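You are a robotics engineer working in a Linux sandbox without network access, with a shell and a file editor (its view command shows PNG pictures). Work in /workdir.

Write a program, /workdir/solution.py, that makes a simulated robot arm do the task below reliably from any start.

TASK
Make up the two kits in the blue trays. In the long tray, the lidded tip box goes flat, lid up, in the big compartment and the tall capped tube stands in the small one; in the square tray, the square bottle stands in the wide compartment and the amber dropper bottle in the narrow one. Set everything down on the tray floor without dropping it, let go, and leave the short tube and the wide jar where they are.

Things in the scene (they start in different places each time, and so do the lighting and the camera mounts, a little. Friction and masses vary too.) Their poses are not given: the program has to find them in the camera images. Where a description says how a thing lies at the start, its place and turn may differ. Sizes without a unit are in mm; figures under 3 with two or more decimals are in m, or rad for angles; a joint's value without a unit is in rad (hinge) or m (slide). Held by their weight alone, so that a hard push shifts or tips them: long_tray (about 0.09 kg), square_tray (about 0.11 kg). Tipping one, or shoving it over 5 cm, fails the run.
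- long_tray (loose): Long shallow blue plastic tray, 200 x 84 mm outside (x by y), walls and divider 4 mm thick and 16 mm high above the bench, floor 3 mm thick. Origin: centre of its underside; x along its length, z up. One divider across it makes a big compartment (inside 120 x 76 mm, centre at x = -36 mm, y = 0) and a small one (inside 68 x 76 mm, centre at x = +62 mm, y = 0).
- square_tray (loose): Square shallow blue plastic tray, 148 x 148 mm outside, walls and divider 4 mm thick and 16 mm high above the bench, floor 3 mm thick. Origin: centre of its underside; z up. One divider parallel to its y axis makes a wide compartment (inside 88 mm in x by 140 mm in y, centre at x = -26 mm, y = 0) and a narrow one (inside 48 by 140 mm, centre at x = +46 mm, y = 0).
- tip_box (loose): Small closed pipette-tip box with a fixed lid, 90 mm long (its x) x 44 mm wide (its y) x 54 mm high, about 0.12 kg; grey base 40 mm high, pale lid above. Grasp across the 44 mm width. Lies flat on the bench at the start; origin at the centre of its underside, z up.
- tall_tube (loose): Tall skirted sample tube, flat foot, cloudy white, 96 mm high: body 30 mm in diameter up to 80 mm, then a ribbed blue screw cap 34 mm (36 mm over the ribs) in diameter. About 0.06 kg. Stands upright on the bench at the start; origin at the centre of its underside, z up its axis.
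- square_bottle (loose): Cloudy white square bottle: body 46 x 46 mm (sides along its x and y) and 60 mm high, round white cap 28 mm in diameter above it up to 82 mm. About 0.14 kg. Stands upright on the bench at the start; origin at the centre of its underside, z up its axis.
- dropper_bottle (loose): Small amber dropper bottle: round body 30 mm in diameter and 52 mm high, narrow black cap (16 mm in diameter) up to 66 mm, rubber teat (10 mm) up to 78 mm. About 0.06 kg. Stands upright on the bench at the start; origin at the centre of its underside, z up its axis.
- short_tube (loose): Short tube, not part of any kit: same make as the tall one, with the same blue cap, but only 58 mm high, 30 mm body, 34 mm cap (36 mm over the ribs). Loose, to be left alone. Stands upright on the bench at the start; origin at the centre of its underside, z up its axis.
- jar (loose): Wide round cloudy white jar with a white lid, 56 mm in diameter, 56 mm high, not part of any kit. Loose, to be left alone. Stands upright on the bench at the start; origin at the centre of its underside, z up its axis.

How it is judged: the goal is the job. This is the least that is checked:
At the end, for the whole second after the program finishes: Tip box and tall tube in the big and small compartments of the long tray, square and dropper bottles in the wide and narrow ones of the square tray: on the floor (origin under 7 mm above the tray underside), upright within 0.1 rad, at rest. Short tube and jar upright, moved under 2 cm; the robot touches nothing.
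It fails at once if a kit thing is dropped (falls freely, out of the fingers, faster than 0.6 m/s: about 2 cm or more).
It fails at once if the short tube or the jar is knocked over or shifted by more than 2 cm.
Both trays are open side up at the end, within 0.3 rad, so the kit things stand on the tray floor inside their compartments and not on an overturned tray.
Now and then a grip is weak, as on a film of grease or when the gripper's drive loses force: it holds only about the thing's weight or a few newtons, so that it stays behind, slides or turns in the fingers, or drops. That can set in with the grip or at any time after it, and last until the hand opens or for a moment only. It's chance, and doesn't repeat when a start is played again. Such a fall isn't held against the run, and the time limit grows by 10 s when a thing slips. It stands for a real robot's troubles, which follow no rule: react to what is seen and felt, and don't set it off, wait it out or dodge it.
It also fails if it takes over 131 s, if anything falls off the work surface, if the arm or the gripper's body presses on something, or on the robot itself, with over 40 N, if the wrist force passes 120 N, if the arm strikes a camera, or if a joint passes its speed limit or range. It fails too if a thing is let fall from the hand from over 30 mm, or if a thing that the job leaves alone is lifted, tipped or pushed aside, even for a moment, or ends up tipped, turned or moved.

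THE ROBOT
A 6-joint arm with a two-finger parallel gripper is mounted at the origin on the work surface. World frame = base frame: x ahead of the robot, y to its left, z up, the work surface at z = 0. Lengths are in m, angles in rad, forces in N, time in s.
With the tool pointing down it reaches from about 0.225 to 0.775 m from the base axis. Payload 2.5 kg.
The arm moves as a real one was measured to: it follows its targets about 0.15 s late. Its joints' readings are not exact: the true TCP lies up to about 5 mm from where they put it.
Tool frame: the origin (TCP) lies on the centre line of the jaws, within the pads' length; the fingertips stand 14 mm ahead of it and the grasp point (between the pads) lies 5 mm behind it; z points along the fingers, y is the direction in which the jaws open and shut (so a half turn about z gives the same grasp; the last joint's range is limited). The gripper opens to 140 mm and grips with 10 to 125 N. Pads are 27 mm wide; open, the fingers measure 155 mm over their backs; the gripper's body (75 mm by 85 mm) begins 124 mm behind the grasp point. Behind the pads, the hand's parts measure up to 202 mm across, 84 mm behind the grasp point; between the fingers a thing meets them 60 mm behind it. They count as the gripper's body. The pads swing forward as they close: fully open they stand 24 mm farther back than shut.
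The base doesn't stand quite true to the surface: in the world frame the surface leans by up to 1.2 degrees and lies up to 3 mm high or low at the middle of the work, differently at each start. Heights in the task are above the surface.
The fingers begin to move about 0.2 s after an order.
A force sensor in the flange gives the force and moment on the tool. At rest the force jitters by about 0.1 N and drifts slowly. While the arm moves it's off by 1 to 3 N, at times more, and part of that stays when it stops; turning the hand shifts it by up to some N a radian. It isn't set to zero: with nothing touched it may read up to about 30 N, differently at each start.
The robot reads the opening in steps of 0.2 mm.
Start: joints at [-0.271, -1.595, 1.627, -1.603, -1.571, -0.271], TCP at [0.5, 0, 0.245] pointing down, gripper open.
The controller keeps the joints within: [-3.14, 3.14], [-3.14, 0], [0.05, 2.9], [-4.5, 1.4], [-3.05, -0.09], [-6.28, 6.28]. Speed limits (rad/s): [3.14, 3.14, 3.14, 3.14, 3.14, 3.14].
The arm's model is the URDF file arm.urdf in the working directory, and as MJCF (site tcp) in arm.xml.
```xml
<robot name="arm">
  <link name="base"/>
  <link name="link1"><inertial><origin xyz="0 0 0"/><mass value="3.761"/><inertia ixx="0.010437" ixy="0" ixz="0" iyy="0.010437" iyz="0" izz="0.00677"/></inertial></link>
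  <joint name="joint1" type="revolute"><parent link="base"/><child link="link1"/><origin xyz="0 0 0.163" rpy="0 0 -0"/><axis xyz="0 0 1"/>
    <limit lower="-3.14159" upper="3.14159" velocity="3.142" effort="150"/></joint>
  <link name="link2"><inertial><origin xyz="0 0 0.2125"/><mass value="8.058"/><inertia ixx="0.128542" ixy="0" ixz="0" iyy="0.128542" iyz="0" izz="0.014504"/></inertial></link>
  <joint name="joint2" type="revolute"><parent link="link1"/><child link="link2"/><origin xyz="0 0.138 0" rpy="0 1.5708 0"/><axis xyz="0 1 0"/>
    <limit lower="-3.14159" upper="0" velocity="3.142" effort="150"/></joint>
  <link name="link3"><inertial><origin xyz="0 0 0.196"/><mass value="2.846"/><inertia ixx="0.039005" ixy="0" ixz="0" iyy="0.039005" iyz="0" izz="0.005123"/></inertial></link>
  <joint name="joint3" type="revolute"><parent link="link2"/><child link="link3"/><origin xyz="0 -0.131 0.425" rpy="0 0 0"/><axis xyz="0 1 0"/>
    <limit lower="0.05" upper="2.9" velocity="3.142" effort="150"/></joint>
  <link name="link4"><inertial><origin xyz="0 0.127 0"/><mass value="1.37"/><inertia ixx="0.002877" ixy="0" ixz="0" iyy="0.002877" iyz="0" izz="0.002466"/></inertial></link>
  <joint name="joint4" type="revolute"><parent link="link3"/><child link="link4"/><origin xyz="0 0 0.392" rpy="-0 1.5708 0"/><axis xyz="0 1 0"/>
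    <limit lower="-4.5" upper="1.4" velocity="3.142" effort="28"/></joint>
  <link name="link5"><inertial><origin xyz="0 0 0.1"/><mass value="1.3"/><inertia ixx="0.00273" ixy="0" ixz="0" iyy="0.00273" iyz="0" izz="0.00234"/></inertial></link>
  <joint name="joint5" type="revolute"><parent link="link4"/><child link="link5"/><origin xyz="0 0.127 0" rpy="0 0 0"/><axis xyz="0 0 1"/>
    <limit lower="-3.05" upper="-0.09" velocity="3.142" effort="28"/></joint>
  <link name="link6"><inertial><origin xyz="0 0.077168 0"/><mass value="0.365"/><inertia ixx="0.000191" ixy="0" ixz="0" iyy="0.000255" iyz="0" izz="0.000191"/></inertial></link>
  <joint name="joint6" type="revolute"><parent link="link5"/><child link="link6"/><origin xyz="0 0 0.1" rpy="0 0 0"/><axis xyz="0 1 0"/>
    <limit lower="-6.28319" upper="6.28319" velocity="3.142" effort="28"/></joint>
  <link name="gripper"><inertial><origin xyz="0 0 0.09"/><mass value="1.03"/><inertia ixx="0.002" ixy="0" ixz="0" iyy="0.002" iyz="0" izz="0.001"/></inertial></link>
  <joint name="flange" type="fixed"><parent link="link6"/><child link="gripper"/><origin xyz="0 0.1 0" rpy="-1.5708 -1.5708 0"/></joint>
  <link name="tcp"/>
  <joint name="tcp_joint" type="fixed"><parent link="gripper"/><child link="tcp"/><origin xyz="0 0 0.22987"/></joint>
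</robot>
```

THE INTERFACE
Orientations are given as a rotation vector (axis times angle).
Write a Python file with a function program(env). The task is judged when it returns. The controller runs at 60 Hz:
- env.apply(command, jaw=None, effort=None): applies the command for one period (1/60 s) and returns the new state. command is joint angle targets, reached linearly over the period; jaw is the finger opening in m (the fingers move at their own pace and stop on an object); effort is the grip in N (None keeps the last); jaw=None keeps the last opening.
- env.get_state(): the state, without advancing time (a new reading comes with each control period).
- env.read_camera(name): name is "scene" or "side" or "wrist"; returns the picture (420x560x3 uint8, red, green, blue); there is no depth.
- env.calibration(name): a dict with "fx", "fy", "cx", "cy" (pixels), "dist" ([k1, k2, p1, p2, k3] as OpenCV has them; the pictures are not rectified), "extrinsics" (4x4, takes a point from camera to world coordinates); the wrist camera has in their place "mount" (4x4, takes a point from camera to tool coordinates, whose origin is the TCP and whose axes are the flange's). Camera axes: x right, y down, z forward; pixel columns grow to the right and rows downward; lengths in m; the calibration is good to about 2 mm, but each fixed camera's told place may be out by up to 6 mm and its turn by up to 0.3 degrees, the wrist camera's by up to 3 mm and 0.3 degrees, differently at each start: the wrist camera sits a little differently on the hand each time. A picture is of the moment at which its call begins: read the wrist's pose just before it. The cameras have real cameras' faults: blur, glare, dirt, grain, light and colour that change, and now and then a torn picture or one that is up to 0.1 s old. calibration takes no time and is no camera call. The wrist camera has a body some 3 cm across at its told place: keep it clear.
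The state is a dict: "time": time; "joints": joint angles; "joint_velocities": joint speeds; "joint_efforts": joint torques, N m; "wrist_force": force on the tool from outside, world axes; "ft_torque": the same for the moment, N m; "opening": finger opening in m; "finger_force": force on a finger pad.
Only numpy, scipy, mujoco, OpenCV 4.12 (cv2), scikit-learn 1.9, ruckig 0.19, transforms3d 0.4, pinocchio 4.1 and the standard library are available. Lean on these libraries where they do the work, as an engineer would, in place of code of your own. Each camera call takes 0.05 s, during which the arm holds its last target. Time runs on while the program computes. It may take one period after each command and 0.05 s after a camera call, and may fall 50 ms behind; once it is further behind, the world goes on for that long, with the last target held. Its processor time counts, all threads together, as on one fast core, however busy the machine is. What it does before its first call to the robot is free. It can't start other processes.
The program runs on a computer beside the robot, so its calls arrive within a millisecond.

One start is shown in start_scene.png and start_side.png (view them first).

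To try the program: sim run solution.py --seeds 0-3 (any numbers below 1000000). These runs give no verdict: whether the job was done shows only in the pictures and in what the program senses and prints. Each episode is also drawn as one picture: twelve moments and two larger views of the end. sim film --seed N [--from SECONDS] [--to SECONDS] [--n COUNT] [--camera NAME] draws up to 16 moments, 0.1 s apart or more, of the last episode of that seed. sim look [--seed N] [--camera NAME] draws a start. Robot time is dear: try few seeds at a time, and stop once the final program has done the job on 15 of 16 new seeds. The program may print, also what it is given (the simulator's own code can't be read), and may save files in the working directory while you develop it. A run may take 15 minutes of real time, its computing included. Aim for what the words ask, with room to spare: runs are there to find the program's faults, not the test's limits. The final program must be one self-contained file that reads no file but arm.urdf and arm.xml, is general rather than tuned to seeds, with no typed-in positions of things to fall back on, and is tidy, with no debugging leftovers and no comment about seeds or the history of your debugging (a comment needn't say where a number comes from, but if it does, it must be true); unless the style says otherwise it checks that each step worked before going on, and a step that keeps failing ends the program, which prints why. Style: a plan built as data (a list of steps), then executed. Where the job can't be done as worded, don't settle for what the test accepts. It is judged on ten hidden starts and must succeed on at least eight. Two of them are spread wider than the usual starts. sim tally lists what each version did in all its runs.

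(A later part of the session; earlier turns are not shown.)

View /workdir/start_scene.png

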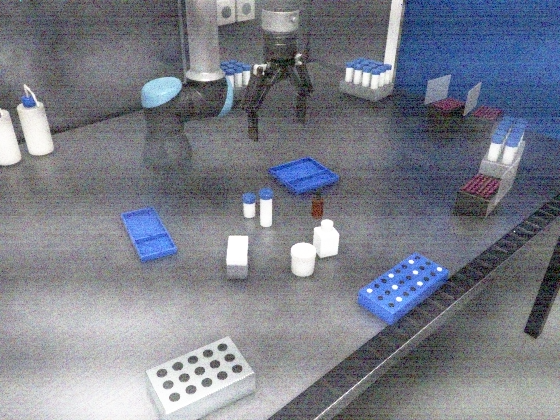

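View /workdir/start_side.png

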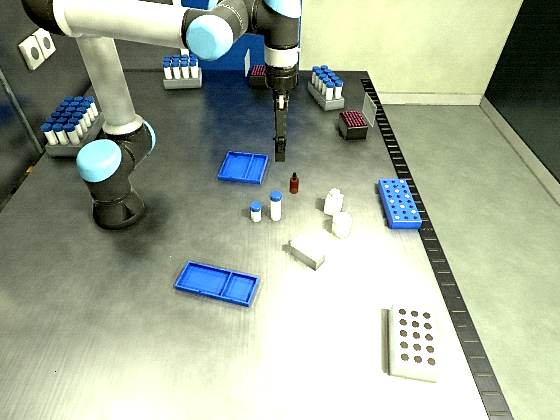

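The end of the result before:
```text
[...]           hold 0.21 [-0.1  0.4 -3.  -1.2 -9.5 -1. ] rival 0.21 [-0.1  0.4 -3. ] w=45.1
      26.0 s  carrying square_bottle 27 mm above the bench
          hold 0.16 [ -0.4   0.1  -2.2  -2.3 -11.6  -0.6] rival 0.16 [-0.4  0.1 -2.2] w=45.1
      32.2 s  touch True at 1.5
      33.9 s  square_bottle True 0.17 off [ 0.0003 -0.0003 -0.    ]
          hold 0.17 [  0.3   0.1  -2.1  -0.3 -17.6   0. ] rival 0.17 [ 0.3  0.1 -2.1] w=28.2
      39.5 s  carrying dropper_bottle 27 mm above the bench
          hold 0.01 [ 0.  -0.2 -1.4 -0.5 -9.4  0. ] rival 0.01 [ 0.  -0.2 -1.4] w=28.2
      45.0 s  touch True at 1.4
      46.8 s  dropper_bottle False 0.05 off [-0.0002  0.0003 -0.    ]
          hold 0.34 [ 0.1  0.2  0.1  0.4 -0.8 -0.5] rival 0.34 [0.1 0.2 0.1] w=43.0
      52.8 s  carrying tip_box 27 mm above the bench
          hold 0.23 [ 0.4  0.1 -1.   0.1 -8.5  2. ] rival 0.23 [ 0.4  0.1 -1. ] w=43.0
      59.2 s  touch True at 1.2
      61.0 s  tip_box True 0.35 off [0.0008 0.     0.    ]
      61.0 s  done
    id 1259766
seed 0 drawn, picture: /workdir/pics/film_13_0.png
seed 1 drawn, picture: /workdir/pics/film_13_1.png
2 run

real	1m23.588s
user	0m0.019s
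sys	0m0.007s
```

View /workdir/pics/film_13_0.png

```bash
cd /workdir/dev; cat > show.py <<'E'
import pickle,sys,cv2,numpy as np
D=pickle.load(open(f'r_{sys.argv[1]}.pkl','rb')); t0,t1=(float(a) for a in sys.argv[2:4]); cams=sys.argv[4].split(',')
ims=[]
for n,p,*r in D['looks']:
    if n in cams and t0<=r[3]<=t1:
        p=p.copy(); cv2.putText(p,'%.1f'%r[3],(5,20),0,.7,(255,255,0),2); ims.append(p)
while len(ims)%4: ims.append(ims[0]*0)
cv2.imwrite('../m.png',np.vstack([np.hstack(ims[i:i+4]) for i in range(0,len(ims),4)])[...,::-1])
E
python show.py 1301322 9 70 wrist; python -c "import matplotlib"
```

View /workdir/m.png

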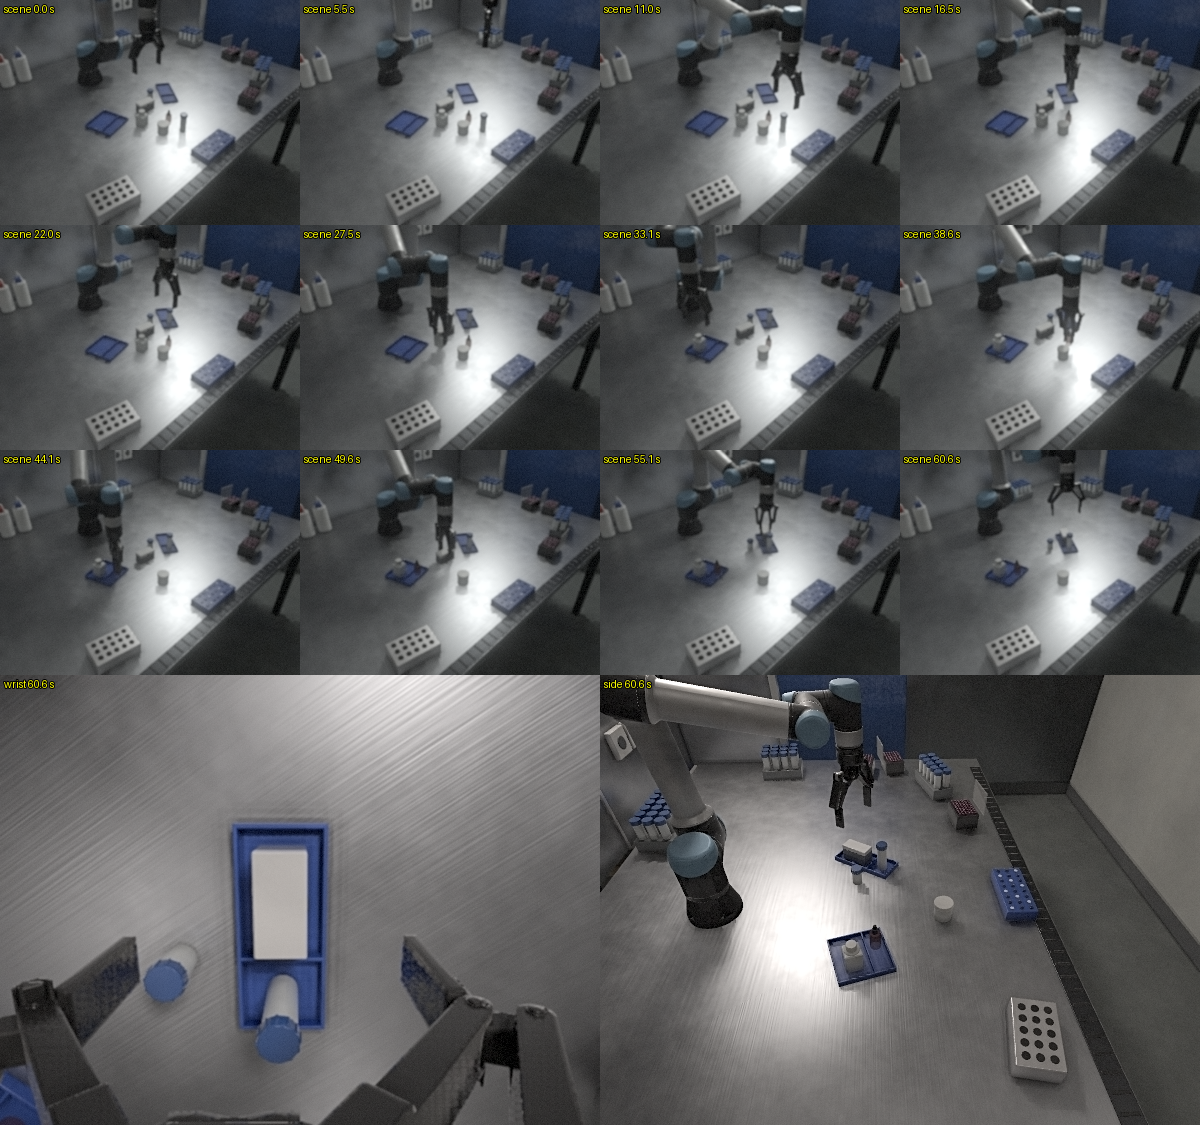

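```text
Traceback (most recent call last):
  File "<string>", line 1, in <module>
    import matplotlib
ModuleNotFoundError: No module named 'matplotlib'
```

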